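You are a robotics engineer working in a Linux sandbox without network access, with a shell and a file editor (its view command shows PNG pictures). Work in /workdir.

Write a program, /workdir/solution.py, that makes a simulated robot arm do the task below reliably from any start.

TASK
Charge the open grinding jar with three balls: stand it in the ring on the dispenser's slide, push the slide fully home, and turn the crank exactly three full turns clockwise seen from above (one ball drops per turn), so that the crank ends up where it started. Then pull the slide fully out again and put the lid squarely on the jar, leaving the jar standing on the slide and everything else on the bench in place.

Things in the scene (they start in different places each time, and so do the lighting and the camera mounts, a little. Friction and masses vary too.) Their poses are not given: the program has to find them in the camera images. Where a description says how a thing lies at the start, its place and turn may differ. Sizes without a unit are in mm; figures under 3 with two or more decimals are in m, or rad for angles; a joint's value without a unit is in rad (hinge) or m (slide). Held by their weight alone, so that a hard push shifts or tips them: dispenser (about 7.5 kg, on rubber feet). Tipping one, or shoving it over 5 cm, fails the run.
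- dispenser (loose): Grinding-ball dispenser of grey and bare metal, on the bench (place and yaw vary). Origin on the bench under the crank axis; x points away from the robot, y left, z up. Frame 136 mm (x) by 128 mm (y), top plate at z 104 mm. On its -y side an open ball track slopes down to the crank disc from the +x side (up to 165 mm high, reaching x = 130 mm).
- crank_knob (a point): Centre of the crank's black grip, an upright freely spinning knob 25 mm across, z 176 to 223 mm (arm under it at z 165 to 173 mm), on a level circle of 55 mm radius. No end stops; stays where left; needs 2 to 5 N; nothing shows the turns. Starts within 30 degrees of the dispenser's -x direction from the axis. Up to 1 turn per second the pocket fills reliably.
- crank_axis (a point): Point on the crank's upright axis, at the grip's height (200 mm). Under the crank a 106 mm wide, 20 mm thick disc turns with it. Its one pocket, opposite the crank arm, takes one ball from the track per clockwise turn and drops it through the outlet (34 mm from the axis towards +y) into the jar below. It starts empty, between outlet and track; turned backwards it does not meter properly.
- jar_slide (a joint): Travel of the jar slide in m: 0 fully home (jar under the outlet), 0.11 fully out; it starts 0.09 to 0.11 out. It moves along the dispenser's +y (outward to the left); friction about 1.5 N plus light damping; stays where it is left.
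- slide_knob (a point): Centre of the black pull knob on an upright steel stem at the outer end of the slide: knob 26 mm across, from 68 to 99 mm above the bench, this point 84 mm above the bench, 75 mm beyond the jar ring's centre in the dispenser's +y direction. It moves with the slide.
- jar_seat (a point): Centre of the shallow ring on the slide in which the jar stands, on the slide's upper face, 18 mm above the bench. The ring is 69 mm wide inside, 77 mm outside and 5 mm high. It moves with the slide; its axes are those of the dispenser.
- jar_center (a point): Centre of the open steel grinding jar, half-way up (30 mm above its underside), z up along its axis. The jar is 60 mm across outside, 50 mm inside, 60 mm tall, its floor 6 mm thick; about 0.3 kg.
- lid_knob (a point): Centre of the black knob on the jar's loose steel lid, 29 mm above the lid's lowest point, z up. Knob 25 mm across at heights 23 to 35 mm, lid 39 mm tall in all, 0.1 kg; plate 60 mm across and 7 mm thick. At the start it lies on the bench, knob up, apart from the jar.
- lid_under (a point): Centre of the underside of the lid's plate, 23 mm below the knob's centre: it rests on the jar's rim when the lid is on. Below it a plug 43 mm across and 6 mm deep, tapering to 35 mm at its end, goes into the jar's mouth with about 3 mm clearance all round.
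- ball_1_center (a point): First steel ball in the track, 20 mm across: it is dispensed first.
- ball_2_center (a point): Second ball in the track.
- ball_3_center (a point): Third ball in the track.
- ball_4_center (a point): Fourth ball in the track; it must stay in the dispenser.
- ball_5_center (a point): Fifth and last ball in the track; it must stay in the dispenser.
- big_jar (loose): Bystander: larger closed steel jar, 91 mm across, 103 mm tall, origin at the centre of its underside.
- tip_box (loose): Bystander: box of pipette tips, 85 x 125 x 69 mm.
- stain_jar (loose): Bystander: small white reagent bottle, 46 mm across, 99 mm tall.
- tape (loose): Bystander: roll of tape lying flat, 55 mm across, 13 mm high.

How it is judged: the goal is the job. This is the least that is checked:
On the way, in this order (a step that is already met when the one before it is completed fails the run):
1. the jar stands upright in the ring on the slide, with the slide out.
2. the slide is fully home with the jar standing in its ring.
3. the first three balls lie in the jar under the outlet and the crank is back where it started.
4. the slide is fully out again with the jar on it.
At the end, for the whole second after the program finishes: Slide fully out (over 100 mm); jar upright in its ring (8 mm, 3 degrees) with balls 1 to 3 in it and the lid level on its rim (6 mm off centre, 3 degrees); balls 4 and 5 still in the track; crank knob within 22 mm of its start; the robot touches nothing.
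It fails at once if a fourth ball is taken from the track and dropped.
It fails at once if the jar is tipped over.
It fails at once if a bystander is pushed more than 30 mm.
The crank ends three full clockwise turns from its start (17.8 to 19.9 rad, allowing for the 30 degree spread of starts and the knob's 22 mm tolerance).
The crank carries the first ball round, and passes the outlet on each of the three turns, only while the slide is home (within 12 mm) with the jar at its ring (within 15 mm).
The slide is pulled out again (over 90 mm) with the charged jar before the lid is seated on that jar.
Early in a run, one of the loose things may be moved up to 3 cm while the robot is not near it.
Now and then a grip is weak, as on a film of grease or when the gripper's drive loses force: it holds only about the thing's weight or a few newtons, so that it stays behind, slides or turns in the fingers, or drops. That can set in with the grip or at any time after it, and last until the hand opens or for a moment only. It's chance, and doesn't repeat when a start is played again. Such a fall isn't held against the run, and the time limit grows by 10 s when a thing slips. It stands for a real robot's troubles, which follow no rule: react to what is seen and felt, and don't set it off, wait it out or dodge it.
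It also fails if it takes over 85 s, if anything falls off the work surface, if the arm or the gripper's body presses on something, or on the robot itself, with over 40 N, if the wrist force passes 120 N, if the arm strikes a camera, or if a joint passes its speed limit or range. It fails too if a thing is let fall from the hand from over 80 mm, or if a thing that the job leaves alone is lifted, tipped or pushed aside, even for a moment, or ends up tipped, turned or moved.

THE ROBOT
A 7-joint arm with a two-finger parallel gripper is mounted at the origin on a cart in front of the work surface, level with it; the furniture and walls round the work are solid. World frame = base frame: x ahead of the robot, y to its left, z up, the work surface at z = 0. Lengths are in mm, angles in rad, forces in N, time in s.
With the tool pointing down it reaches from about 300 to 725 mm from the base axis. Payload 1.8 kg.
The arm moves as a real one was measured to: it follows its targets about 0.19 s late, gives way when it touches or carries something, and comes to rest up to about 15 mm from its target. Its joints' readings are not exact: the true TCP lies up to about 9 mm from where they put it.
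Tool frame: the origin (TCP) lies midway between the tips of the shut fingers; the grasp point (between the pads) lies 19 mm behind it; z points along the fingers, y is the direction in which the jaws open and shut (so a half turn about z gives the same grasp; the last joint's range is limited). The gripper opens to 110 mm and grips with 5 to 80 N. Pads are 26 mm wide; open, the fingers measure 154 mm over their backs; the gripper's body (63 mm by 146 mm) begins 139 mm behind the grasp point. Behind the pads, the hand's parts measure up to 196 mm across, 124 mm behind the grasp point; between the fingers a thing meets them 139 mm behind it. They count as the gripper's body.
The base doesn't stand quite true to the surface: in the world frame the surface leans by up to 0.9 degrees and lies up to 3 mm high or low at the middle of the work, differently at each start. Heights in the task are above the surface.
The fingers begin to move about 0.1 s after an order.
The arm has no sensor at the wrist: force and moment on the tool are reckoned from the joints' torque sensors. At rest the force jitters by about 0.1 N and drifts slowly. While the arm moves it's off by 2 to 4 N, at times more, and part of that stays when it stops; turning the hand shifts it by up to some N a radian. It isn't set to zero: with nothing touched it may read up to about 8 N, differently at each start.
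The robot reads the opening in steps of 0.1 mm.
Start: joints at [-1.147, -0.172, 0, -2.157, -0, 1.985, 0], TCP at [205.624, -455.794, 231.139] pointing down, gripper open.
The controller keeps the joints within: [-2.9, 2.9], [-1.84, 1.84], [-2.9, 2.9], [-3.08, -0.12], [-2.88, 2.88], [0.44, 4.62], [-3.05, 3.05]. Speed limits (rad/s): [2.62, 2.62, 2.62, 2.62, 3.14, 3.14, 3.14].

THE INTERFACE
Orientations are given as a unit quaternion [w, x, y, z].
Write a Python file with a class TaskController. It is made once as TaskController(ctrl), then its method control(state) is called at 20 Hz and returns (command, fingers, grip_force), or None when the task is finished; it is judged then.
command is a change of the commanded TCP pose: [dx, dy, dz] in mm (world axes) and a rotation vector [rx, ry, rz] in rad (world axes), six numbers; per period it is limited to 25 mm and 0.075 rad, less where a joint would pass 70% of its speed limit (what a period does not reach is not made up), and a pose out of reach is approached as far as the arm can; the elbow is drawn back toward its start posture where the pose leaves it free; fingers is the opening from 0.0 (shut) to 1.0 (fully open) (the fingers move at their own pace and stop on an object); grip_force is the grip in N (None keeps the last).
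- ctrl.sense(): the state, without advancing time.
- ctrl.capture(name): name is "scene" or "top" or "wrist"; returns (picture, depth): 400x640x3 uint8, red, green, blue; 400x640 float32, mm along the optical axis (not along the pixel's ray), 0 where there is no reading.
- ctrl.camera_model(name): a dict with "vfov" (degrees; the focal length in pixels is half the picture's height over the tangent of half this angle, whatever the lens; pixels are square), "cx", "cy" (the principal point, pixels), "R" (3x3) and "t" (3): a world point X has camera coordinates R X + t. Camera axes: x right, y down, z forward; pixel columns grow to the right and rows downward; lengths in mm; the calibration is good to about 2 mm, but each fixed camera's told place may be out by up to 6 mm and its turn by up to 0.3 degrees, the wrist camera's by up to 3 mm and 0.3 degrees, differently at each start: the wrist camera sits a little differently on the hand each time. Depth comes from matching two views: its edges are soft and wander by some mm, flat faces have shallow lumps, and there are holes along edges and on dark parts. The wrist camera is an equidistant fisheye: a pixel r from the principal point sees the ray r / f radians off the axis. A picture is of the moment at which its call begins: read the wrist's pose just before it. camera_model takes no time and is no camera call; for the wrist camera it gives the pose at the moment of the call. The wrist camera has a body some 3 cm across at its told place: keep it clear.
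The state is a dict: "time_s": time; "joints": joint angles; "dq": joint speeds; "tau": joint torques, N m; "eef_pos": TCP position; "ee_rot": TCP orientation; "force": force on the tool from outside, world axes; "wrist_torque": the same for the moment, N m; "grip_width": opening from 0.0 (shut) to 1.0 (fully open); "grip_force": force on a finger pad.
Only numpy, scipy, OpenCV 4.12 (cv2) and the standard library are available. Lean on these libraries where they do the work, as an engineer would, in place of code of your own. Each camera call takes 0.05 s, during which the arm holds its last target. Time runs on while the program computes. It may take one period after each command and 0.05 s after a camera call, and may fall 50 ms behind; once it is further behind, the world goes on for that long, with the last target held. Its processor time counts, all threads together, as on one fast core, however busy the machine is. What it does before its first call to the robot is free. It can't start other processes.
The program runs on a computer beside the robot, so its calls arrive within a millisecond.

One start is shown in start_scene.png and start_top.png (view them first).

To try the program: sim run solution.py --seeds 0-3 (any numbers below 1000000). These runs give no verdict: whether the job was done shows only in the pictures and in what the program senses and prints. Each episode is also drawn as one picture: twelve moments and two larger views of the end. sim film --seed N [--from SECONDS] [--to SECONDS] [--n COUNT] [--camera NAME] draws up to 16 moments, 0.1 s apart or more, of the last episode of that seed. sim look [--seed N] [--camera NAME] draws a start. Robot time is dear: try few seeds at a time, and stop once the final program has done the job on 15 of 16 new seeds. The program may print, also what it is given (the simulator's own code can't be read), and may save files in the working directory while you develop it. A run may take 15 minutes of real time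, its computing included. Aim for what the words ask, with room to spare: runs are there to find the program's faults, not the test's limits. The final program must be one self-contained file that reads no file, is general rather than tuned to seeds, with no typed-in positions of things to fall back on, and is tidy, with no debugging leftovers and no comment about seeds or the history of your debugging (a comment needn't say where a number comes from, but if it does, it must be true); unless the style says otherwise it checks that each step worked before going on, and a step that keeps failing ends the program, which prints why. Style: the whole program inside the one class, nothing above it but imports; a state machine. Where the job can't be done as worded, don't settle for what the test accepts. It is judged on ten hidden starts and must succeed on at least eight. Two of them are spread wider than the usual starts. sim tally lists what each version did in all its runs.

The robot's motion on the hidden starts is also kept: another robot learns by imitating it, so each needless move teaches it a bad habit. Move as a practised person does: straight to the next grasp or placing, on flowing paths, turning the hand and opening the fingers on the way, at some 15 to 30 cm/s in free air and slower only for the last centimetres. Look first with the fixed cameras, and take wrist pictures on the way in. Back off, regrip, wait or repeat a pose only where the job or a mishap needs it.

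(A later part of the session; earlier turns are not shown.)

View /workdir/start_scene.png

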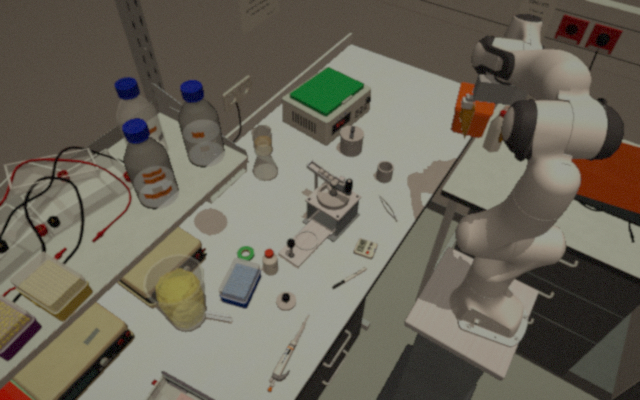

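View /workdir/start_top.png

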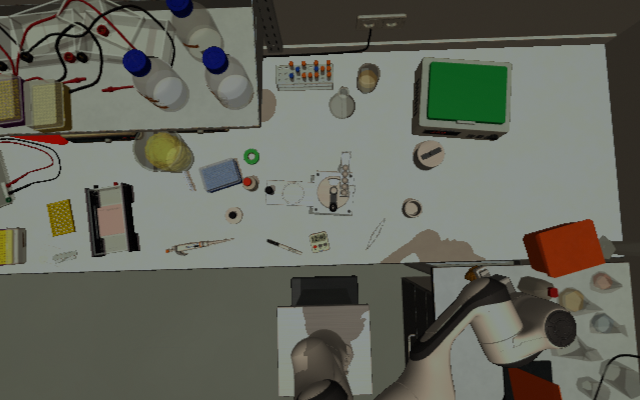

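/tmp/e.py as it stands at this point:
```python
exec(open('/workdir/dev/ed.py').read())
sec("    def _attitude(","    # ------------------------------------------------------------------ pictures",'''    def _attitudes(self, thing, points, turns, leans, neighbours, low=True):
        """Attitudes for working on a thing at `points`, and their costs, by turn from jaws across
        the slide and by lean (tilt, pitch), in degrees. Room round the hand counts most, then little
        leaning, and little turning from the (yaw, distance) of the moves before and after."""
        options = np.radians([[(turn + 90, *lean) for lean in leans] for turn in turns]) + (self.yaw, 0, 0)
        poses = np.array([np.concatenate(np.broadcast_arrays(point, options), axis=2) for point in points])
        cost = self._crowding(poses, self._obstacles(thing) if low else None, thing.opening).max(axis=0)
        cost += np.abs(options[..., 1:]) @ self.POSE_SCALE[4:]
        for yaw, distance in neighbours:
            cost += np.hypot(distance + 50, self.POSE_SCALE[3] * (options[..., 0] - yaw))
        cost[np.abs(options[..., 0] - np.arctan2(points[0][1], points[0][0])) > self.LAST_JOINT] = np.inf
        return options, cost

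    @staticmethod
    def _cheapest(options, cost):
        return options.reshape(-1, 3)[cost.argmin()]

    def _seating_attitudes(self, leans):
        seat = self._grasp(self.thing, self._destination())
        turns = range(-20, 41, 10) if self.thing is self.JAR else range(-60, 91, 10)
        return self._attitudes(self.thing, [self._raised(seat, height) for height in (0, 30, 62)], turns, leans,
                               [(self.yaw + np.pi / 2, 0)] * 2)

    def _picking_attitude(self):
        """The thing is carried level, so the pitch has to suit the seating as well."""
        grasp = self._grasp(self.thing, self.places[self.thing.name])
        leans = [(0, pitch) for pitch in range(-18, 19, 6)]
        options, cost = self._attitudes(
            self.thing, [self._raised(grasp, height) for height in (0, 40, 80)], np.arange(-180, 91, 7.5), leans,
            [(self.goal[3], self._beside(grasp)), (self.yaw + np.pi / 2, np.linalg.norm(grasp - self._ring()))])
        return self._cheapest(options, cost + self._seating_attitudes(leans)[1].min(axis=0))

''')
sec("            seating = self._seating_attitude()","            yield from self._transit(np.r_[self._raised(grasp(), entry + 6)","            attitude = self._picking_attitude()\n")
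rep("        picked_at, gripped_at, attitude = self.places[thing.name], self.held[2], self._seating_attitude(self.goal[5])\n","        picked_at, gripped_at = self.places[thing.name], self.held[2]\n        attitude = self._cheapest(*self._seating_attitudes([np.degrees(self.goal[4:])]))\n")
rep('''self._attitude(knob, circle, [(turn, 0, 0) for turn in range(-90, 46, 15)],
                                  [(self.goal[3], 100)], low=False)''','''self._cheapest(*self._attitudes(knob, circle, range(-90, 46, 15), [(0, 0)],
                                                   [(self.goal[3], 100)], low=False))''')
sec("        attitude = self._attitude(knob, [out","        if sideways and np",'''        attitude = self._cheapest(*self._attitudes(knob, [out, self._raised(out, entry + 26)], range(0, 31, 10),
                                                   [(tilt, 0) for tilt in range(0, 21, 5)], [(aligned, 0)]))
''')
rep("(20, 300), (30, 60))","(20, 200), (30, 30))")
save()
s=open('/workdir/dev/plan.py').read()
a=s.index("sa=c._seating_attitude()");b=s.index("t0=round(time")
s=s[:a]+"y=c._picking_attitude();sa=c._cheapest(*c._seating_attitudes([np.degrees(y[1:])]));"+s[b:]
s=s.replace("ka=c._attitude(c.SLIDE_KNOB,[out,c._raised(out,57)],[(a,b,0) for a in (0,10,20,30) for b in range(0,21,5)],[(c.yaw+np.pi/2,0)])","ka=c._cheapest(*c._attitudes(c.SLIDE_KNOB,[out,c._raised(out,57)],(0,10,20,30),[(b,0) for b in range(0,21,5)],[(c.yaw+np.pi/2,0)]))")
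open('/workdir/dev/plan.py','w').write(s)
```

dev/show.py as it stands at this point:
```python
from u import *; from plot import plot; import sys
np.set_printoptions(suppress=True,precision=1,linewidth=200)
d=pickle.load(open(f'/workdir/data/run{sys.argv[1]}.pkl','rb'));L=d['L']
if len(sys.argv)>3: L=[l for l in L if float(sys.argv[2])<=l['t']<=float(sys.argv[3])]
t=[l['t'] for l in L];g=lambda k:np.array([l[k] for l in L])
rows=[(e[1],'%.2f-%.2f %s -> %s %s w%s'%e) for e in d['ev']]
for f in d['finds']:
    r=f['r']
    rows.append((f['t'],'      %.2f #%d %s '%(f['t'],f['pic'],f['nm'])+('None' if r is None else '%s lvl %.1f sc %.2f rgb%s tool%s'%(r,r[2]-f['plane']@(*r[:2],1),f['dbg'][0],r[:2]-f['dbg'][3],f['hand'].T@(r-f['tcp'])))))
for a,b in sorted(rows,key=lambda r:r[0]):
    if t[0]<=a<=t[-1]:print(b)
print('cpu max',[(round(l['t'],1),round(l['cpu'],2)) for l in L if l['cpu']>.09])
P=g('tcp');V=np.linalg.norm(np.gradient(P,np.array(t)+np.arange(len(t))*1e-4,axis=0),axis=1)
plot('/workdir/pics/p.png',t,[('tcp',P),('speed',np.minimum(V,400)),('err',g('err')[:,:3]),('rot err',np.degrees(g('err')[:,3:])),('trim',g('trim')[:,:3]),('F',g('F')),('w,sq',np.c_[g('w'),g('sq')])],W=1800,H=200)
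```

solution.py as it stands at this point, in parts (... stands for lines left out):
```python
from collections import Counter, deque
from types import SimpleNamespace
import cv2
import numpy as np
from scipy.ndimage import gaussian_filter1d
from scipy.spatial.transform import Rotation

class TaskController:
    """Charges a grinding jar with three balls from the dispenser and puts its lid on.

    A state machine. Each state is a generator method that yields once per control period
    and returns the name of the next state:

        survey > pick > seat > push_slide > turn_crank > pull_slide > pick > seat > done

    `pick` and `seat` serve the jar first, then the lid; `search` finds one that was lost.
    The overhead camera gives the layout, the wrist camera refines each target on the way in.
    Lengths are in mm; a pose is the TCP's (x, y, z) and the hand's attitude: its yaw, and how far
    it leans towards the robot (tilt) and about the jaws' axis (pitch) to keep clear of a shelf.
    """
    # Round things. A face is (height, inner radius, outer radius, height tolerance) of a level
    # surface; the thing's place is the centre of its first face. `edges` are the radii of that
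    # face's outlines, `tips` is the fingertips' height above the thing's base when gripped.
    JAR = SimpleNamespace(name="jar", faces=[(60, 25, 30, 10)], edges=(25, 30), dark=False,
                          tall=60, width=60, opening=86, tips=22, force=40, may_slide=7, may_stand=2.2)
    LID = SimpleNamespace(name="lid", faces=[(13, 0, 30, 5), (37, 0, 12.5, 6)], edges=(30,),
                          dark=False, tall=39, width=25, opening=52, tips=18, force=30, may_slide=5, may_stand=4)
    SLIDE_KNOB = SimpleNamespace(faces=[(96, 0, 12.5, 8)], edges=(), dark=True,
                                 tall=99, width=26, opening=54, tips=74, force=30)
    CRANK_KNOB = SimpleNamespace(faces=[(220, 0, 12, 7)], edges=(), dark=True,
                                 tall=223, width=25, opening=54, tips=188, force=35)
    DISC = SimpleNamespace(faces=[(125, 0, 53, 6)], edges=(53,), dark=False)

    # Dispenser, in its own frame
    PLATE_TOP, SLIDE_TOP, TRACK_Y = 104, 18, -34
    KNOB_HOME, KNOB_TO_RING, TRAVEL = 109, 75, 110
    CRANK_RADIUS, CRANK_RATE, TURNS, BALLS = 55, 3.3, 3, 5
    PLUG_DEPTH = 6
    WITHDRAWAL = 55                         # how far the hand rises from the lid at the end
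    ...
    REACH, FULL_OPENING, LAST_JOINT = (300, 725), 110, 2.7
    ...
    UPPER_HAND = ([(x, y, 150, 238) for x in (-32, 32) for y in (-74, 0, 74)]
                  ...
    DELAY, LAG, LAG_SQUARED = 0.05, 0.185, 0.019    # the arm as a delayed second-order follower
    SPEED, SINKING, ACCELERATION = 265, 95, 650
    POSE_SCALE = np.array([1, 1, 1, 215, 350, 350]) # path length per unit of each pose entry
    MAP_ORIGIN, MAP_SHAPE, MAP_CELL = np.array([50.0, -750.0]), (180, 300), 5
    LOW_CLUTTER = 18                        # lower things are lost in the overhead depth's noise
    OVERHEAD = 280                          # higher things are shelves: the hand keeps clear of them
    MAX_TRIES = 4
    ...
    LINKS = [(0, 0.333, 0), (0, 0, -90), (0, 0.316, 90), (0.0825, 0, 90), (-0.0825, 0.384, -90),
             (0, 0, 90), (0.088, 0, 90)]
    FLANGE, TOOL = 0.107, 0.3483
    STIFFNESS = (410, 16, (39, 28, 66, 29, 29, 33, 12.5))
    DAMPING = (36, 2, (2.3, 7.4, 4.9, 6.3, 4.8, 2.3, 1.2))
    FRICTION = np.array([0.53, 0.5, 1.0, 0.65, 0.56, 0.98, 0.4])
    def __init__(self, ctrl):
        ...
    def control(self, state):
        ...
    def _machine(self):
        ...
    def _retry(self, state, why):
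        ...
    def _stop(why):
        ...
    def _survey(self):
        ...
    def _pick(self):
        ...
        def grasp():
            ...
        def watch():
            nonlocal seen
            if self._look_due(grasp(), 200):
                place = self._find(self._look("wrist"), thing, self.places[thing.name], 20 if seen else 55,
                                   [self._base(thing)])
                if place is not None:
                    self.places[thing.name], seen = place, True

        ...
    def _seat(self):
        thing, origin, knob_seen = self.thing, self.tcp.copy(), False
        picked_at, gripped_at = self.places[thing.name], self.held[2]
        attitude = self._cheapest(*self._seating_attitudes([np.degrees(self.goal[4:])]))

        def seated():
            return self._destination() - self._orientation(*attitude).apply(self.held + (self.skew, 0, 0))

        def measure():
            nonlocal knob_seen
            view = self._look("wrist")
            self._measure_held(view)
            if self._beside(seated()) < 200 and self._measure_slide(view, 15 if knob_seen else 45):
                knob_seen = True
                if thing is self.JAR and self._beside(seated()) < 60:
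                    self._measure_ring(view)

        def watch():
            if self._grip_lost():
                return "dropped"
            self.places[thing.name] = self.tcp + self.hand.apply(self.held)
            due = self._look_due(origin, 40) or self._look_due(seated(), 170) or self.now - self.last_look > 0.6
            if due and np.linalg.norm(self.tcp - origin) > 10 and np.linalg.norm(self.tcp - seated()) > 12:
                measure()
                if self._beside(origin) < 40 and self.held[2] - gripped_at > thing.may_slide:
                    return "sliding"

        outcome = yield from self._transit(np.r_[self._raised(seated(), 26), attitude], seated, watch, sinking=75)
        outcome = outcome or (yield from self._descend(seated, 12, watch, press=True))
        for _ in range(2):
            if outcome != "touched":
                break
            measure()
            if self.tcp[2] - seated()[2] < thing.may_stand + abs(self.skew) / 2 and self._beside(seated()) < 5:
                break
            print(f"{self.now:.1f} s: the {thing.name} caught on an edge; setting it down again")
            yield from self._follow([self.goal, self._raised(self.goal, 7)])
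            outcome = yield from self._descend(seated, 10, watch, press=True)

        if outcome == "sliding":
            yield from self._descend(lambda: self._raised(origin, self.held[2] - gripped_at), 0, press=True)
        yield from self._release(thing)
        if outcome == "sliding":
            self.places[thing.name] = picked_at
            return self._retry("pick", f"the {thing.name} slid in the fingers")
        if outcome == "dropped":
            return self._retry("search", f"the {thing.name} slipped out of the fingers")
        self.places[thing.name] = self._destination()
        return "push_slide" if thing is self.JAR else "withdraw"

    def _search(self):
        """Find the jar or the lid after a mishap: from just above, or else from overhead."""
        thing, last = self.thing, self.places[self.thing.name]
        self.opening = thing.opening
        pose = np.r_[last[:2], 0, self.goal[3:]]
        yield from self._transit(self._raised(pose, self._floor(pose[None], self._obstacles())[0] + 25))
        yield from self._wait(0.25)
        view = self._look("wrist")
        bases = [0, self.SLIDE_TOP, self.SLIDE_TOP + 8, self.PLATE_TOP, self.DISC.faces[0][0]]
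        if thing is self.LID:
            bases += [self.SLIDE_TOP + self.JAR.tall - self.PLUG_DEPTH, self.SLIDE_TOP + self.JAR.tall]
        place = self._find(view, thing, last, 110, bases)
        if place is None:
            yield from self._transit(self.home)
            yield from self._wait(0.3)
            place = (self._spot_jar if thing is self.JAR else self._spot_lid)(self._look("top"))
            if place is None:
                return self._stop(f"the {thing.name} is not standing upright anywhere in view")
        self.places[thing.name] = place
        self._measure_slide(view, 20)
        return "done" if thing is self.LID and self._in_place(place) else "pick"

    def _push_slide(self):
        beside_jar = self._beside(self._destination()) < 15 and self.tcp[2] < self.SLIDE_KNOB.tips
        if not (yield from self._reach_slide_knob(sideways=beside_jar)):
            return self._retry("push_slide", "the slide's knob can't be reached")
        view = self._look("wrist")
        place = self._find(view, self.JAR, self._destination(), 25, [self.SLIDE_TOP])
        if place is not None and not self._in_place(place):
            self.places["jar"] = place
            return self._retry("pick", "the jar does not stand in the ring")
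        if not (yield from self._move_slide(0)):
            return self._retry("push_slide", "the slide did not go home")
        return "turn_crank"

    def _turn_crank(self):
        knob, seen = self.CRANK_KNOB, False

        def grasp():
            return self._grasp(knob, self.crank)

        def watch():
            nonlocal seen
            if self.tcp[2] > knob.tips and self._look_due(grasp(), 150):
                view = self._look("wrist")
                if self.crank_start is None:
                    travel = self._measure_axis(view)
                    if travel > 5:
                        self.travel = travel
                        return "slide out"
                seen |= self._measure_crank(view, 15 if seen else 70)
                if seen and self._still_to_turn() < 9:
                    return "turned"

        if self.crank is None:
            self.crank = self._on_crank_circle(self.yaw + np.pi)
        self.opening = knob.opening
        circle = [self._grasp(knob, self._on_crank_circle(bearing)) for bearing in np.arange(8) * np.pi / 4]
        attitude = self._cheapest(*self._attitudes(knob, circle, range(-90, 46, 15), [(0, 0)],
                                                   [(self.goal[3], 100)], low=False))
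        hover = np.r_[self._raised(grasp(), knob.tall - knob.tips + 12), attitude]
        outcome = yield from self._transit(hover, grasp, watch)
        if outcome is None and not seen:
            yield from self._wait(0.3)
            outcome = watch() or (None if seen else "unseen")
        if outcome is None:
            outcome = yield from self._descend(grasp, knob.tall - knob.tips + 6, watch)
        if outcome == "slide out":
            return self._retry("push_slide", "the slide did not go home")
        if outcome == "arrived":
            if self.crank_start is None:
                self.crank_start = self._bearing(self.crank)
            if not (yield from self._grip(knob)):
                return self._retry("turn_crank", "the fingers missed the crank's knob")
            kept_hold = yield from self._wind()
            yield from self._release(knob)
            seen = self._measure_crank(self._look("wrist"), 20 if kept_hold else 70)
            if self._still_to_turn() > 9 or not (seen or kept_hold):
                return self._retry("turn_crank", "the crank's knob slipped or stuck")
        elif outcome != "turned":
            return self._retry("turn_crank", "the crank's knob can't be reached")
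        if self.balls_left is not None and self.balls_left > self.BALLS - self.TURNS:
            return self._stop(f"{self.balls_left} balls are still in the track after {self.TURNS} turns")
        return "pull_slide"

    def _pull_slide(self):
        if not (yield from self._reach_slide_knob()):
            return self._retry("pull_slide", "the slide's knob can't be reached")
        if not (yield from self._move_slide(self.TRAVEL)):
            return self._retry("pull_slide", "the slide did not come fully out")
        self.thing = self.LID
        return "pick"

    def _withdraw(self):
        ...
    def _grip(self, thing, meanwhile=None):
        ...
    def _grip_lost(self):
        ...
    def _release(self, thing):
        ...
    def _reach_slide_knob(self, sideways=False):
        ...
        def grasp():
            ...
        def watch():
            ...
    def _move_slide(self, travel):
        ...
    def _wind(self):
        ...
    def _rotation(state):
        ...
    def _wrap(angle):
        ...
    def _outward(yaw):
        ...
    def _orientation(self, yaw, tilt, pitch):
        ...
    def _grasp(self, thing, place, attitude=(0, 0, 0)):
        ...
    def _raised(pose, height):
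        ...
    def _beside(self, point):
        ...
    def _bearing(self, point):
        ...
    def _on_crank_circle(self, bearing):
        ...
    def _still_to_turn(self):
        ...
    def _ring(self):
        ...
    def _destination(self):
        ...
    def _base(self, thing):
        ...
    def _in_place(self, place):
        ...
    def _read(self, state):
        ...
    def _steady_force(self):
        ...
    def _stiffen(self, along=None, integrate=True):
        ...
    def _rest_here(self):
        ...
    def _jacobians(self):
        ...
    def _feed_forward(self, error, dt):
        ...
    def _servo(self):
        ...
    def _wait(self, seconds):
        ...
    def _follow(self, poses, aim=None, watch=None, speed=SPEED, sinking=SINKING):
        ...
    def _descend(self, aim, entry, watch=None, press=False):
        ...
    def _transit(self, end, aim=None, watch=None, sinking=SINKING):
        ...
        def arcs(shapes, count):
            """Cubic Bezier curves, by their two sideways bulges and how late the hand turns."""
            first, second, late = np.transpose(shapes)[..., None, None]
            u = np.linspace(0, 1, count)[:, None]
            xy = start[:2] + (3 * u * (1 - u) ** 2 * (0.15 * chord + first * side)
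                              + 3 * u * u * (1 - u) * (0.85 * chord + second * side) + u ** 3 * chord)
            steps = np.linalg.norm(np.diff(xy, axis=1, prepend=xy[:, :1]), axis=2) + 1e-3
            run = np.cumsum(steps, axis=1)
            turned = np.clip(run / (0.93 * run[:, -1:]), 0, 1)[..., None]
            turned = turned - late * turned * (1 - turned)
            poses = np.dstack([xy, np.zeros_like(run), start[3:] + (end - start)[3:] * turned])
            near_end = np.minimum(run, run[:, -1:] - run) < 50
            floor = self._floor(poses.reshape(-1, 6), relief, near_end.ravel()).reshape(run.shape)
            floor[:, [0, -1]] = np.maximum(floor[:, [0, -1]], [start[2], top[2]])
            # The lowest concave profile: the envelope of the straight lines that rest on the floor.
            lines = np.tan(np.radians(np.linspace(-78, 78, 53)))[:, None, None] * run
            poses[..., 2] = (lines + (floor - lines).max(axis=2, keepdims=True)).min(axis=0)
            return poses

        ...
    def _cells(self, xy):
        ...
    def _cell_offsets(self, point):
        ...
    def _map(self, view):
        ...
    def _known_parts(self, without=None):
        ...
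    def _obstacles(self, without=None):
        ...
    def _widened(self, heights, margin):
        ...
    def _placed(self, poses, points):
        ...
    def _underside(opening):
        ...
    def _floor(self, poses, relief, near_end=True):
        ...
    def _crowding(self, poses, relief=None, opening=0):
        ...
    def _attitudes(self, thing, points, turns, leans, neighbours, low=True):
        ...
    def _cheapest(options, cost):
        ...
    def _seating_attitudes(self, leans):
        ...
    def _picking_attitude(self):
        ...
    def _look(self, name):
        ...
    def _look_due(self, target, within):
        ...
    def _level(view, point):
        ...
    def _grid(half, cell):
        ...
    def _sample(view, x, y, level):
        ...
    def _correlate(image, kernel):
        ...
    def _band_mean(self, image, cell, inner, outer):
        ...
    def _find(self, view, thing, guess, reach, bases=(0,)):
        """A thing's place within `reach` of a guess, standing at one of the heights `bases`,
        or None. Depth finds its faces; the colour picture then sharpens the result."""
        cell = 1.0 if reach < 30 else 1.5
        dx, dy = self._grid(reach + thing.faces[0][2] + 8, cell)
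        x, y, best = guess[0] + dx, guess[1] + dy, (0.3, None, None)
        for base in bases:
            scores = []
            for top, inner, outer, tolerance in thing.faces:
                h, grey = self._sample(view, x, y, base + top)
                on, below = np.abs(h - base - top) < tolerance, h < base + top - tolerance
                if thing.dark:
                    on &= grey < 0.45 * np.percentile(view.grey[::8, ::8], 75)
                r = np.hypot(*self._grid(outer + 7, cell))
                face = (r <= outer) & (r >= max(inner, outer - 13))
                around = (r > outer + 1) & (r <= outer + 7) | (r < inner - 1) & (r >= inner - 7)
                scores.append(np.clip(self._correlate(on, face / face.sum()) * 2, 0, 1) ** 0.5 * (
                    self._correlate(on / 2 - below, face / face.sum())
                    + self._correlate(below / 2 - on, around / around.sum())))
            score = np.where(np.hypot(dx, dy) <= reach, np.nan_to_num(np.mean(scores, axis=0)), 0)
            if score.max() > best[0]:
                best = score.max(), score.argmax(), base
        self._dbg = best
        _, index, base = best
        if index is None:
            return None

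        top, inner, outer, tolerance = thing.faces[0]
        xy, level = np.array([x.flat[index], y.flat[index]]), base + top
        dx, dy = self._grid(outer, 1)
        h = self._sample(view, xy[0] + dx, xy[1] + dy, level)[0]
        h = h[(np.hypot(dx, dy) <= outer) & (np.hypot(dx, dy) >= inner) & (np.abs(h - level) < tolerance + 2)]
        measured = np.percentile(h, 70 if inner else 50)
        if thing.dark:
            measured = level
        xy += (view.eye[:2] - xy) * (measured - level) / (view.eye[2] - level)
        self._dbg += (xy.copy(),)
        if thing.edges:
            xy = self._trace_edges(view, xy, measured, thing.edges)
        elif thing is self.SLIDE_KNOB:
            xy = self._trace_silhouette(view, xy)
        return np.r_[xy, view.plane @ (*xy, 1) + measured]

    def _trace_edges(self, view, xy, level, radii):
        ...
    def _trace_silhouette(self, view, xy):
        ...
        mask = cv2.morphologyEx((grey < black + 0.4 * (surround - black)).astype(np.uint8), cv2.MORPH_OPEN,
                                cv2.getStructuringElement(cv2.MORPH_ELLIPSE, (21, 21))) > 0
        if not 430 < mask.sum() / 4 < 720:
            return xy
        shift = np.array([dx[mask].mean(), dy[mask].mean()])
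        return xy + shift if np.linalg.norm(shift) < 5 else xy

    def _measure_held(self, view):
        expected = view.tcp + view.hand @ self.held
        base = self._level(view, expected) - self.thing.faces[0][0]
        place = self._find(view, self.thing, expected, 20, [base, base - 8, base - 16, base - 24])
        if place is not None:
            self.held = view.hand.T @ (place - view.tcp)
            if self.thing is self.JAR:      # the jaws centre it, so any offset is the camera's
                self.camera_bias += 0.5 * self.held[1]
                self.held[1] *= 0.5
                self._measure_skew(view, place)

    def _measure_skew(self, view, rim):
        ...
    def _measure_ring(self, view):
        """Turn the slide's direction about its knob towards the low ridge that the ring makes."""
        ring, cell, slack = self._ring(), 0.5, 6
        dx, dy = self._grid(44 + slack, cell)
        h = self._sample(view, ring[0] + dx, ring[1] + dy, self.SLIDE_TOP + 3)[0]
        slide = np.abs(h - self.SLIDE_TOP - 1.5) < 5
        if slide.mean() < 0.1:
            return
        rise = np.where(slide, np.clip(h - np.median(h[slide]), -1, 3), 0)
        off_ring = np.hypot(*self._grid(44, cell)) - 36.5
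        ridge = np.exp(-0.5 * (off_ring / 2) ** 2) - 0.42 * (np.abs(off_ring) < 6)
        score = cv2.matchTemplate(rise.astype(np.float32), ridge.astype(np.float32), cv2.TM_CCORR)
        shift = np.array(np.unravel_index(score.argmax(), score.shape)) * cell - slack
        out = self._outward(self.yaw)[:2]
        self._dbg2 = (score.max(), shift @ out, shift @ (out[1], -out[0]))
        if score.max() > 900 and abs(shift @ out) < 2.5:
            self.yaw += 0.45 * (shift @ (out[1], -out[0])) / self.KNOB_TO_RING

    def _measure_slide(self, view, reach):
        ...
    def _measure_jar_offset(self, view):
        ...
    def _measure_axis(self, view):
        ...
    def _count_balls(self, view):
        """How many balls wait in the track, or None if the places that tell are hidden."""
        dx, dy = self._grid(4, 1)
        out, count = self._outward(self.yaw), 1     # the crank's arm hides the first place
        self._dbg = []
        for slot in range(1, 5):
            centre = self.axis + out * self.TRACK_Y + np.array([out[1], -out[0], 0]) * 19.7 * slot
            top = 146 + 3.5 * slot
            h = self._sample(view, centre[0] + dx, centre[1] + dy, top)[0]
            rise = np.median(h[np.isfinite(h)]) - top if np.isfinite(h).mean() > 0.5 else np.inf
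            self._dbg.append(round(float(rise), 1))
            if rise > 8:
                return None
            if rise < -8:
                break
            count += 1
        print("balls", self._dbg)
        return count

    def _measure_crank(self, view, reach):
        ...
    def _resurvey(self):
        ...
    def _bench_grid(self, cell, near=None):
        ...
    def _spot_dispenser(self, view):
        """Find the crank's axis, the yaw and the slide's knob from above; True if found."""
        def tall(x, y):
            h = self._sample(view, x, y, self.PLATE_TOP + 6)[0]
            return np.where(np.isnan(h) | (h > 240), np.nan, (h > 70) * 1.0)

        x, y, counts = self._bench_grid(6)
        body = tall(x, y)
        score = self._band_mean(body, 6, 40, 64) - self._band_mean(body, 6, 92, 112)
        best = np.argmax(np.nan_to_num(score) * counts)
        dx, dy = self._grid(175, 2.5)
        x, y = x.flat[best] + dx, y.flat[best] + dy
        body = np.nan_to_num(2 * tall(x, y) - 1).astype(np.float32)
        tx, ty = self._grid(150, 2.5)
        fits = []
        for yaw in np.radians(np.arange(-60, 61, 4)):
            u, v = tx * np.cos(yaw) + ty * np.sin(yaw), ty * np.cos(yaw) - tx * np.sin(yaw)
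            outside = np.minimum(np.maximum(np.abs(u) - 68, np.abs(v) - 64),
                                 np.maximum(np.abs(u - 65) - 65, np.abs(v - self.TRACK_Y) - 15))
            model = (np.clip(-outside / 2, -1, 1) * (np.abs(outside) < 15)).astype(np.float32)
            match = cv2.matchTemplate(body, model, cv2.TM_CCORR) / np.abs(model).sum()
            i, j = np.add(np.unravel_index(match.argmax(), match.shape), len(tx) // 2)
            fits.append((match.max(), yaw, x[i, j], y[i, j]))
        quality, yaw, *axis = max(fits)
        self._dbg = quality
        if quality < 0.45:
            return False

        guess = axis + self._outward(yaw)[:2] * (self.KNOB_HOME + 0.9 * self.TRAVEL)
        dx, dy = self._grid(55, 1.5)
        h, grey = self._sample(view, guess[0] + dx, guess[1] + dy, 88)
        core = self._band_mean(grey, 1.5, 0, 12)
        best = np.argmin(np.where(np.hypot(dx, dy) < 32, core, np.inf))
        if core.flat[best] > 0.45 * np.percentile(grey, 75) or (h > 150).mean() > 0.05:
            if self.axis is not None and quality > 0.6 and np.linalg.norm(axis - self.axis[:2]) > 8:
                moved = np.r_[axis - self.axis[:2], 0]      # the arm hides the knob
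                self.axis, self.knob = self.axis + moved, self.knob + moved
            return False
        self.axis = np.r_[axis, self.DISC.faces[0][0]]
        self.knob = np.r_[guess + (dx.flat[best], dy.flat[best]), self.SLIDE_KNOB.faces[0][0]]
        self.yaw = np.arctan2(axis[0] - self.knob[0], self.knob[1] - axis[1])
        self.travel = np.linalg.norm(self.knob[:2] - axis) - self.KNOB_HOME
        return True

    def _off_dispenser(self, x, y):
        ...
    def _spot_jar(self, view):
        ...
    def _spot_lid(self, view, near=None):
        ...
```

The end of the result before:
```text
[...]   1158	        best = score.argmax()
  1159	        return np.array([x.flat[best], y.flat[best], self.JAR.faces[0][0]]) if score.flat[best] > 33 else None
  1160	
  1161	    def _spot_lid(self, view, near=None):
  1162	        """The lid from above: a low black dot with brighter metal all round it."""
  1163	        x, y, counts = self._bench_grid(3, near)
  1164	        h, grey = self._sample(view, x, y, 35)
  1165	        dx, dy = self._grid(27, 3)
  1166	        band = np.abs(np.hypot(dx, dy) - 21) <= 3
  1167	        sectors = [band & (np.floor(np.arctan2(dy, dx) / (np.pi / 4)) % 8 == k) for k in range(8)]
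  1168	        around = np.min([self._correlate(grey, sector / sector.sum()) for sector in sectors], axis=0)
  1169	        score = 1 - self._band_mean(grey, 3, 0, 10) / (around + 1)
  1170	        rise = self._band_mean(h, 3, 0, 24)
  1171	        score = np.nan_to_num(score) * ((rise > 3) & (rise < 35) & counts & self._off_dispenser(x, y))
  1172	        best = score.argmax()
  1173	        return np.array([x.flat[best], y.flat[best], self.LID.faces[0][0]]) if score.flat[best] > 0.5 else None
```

```bash
cd /workdir && cat > dev/wrap.py <<'EOF'

import pickle, time, traceback, os
_Base = TaskController
class TaskController(_Base):
    FAULT = None
    def __init__(s, ctrl):
        s.key=int(abs(ctrl.camera_model('top')['t'][0])*1000); s.np=0; s.nm='?'
        s.fn='/workdir/data/s%d'%s.key; s.fh=open(s.fn+'.log','wb'); print('FILE',s.key)
        class C:
            sense=staticmethod(ctrl.sense); camera_model=staticmethod(ctrl.camera_model)
            @staticmethod
            def capture(n):
                st=ctrl.sense(); m=ctrl.camera_model(n); r=ctrl.capture(n)
                with open(s.fn+'_%d.pic'%s.np,'wb') as f: pickle.dump(dict(n=n,st=st,m=m,rgb=r[0],d=r[1],state=s.nm,bias=s.camera_bias),f,5)
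                s.np+=1; return r
        super().__init__(C)
        for n in ('survey','pick','seat','search','push_slide','turn_crank','pull_slide','withdraw','grip','release','descend','transit','wind','move_slide'):
            def mk(n,f):
                def g(*a,**k):
                    t=s.now; old=s.nm; s.nm=n if n not in('descend','transit','grip','release') else old.split('/')[0]+'/'+n
                    nm=s.nm; r=yield from f(*a,**k); s.nm=old
                    s.put('ev',(t,s.now,nm,r,s.tcp.round(1),round(s.width,1))); return r
                return g
            setattr(s,'_'+n,mk(n,getattr(s,'_'+n)))
    def put(s,k,v): pickle.dump((k,v),s.fh); s.fh.flush()
    def _find(s,view,thing,guess,reach,bases=(0,)):
        r=super()._find(view,thing,guess,reach,bases)
        nm=[k for k in ('JAR','LID','SLIDE_KNOB','CRANK_KNOB','DISC') if getattr(s,k) is thing][0]
        s.put('finds',dict(t=s.now,pic=s.np-1,nm=nm,guess=np.array(guess),reach=reach,bases=bases,r=r,tcp=view.tcp,hand=view.hand,plane=view.plane,state=s.nm)); return r
    def _measure_ring(s,view):
        y=s.yaw; super()._measure_ring(view); s.put('ev',(s.now,s.now,'ring',round(np.degrees(s.yaw-y),2),round(np.degrees(s.yaw),2),round(s.skew,1)))
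    def _count_balls(s,view):
        r=super()._count_balls(view); print('balls',r); return r
    def _in_place(s,place):
        r=super()._in_place(place); print('in_place',s.thing.name,(place-s._destination()).round(1),r); return r
    def control(s, st):
        t0=time.process_time()
        try: r=super().control(st)
        except Exception: print(traceback.format_exc()); r=None
        if r is not None and s.FAULT: r=s.FAULT(r)
        s.put('L',dict(t=s.now,tcp=s.tcp,goal=s.goal.copy(),model=s.model.copy(),err=s.error.copy(),trim=s.trim.copy(),F=s.force,w=s.width,sq=s.squeeze,nm=s.nm,cpu=time.process_time()-t0,turned=s.turned,q=st['joints'],cmd=s.sent_position.copy()))
        return r
EOF
cat > dev/collect.py <<'EOF'
import re,pickle,os,cv2,numpy as np
seed=None
for l in open('/workdir/data/out.txt'):
    m=re.match(r'seed (\d+): ',l)
    if m: seed=m.group(1)
    m=re.search(r'FILE (\d+)',l)
    if not m: continue
    fn='/workdir/data/s'+m.group(1); d=dict(L=[],ev=[],finds=[],pics=[])
    with open(fn+'.log','rb') as f:
        while 1:
            try: k,v=pickle.load(f)
            except Exception: break
            d[k].append(v)
    os.remove(fn+'.log'); i=0
    while os.path.exists(fn+'_%d.pic'%i):
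        p=pickle.load(open(fn+'_%d.pic'%i,'rb')); os.remove(fn+'_%d.pic'%i); i+=1
        p['rgb']=cv2.imencode('.jpg',p['rgb'],[1,97])[1]; p['d']=cv2.imencode('.png',np.clip(p['d']*10,0,65535).astype(np.uint16))[1]; d['pics'].append(p)
    pickle.dump(d,open('/workdir/data/run%s.pkl'%seed,'wb'))
EOF
cat > dev/go.sh <<'EOF'
cd /workdir; cat solution.py dev/wrap.py $2 > dev/try.py
sim run dev/try.py --seeds $1 > data/out.txt; grep -v FILE data/out.txt
python3 dev/collect.py
EOF
sed -i "s/'%s lvl %.1f sc %.2f rgb%s tool%s'%(r,r\[2\]-f\['plane'\]@(\*r\[:2\],1),f\['dbg'\]\[0\],r\[:2\]-f\['dbg'\]\[3\],/'%s lvl %.1f tool%s'%(r,r[2]-f['plane']@(*r[:2],1),/" dev/show.py; grep -n lvl dev/show.py; cat data/out.txt; cat dev/crop.py dev/pics.py
cat > /tmp/e.py <<'EOF'
exec(open('/workdir/dev/ed.py').read())
rep("        self._dbg = best\n","")
rep("        self._dbg += (xy.copy(),)\n","")
rep("        self._dbg2 = (score.max(), shift @ out, shift @ (out[1], -out[0]))\n","")
rep("        self._dbg = []\n","")
rep("            self._dbg.append(round(float(rise), 1))\n","")
rep('        print("balls", self._dbg)\n',"")
rep("        self._dbg = quality\n","")
rep('''                place = self._find(self._look("wrist"), thing, self.places[thing.name], 20 if seen else 55,
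                                   [self._base(thing)])
                if place is not None:
                    self.places[thing.name], seen = place, True
''','''                view = self._look("wrist")
                seen = (seen and self._measure_thing(view, 20)) or self._measure_thing(view, 55)
''')
rep('''            if self._beside(seated()) < 200 and self._measure_slide(view, 15 if knob_seen else 45):
                knob_seen = True
                if thing is self.JAR and self._beside(seated()) < 60:
''','''            if self._beside(seated()) < 200:
                knob_seen = (knob_seen and self._measure_slide(view, 15)) or self._measure_slide(view, 45)
                if knob_seen and thing is self.JAR and self._beside(seated()) < 60:
''')
rep('''    def _measure_held(self, view):
''','''    def _measure_thing(self, view, reach):
        place = self._find(view, self.thing, self.places[self.thing.name], reach, [self._base(self.thing)])
        if place is not None:
            self.places[self.thing.name] = place
        return place is not None

    def _measure_held(self, view):
''')
rep('''            turned = np.clip(run / (0.93 * run[:, -1:]), 0, 1)[..., None]
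            turned = turned - late * turned * (1 - turned)
''','''            share = np.clip(run / (0.93 * run[:, -1:]), 0, 1)[..., None]
            leaned = np.where(np.abs(end[4:]) > np.abs(start[4:]), 1 - (1 - share) ** 3, share ** 3)
            turned = np.dstack([share - late * share * (1 - share), leaned])
''')
rep('''"""Cubic Bezier curves, by their two sideways bulges and how late the hand turns."""''',
'''"""Cubic Bezier curves, by their two sideways bulges and how late the hand turns.
            A lean is taken up early and given up late."""''')
save()
EOF
python3 /tmp/e.py; grep -n _dbg solution.py
```

```text
9:    rows.append((f['t'],'      %.2f #%d %s '%(f['t'],f['pic'],f['nm'])+('None' if r is None else '%s lvl %.1f tool%s'%(r,r[2]-f['plane']@(*r[:2],1),f['hand'].T@(r-f['tcp'])))))
seed 88: stopped at 17.26 s: the arm or the gripper's body pressed on something with over 40 N (gripper body/arm wrist3 on shelf_2_c1) (17.26 s, 0.46 s of it while the program computed)
  peaks (forces smoothed over 0.04 s; joint_speed as a share of its limit): {'wrist_N': 41.83, 'joint_speed': 0.33}
  printed:
    11.1 s: the jar does not stand in the ring; trying again
seed 15: ran (34.33 s, 0.82 s of it while the program computed)
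  peaks (forces smoothed over 0.04 s; joint_speed as a share of its limit): {'wrist_N': 7.53, 'joint_speed': 0.4}
  printed:
    balls [-0.4, -19.2]
    Done: the jar is charged and closed.
    FILE /workdir/data/r11525.pkl
seed 24: ran (37.62 s, 0.92 s of it while the program computed)
  peaks (forces smoothed over 0.04 s; joint_speed as a share of its limit): {'wrist_N': 9.74, 'joint_speed': 0.42}
  printed:
    5.2 s: the fingers missed the jar; trying again
    balls [-1.1, -19.3]
    Done: the jar is charged and closed.
    FILE /workdir/data/r16277.pkl
seed 15 drawn, picture: /workdir/pics/film_50_15.png
seed 24 drawn, picture: /workdir/pics/film_50_24.png
seed 88 drawn, picture: /workdir/pics/film_50_88.png
3 run
from u import *; import sys
d=pickle.load(open(f'/workdir/data/{sys.argv[1]}.pkl','rb'));out=[]
for k in map(int,sys.argv[2:]):
    p=unpack(d['pics'][k]);P=cloud(p['m'],p['d'],True);sl=np.s_[90:360,200:440]
    a=cv2.convertScaleAbs(p['rgb'][sl][...,::-1],alpha=1.5);z=p['st']['eef_pos'][2]
    a=cv2.resize(np.vstack([a,hcol(P[...,2],0,130 if z<170 else 240,p['d']>0)[sl]]),None,fx=1.9,fy=1.9,interpolation=cv2.INTER_CUBIC);cv2.putText(a,'#%d'%k,(4,20),0,.6,(0,0,255));out.append(a)
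cv2.imwrite('/workdir/pics/w.png',np.hstack(out))
from u import *; import sys
d=pickle.load(open(f'/workdir/data/{sys.argv[1]}.pkl','rb'));out=[]
for k in map(int,sys.argv[2:]):
    p=unpack(d['pics'][k]);P=cloud(p['m'],p['d'],p['n']=='wrist');a=p['rgb'][...,::-1].copy();cv2.putText(a,'#%d %.1f %s'%(k,p['st']['time_s'],p['state']),(4,390),0,.5,(255,255,255))
    out.append(np.hstack([a,hcol(P[...,2],-10,230,p['d']>0)]))
cv2.imwrite('/workdir/pics/w.png',np.vstack(out))
```

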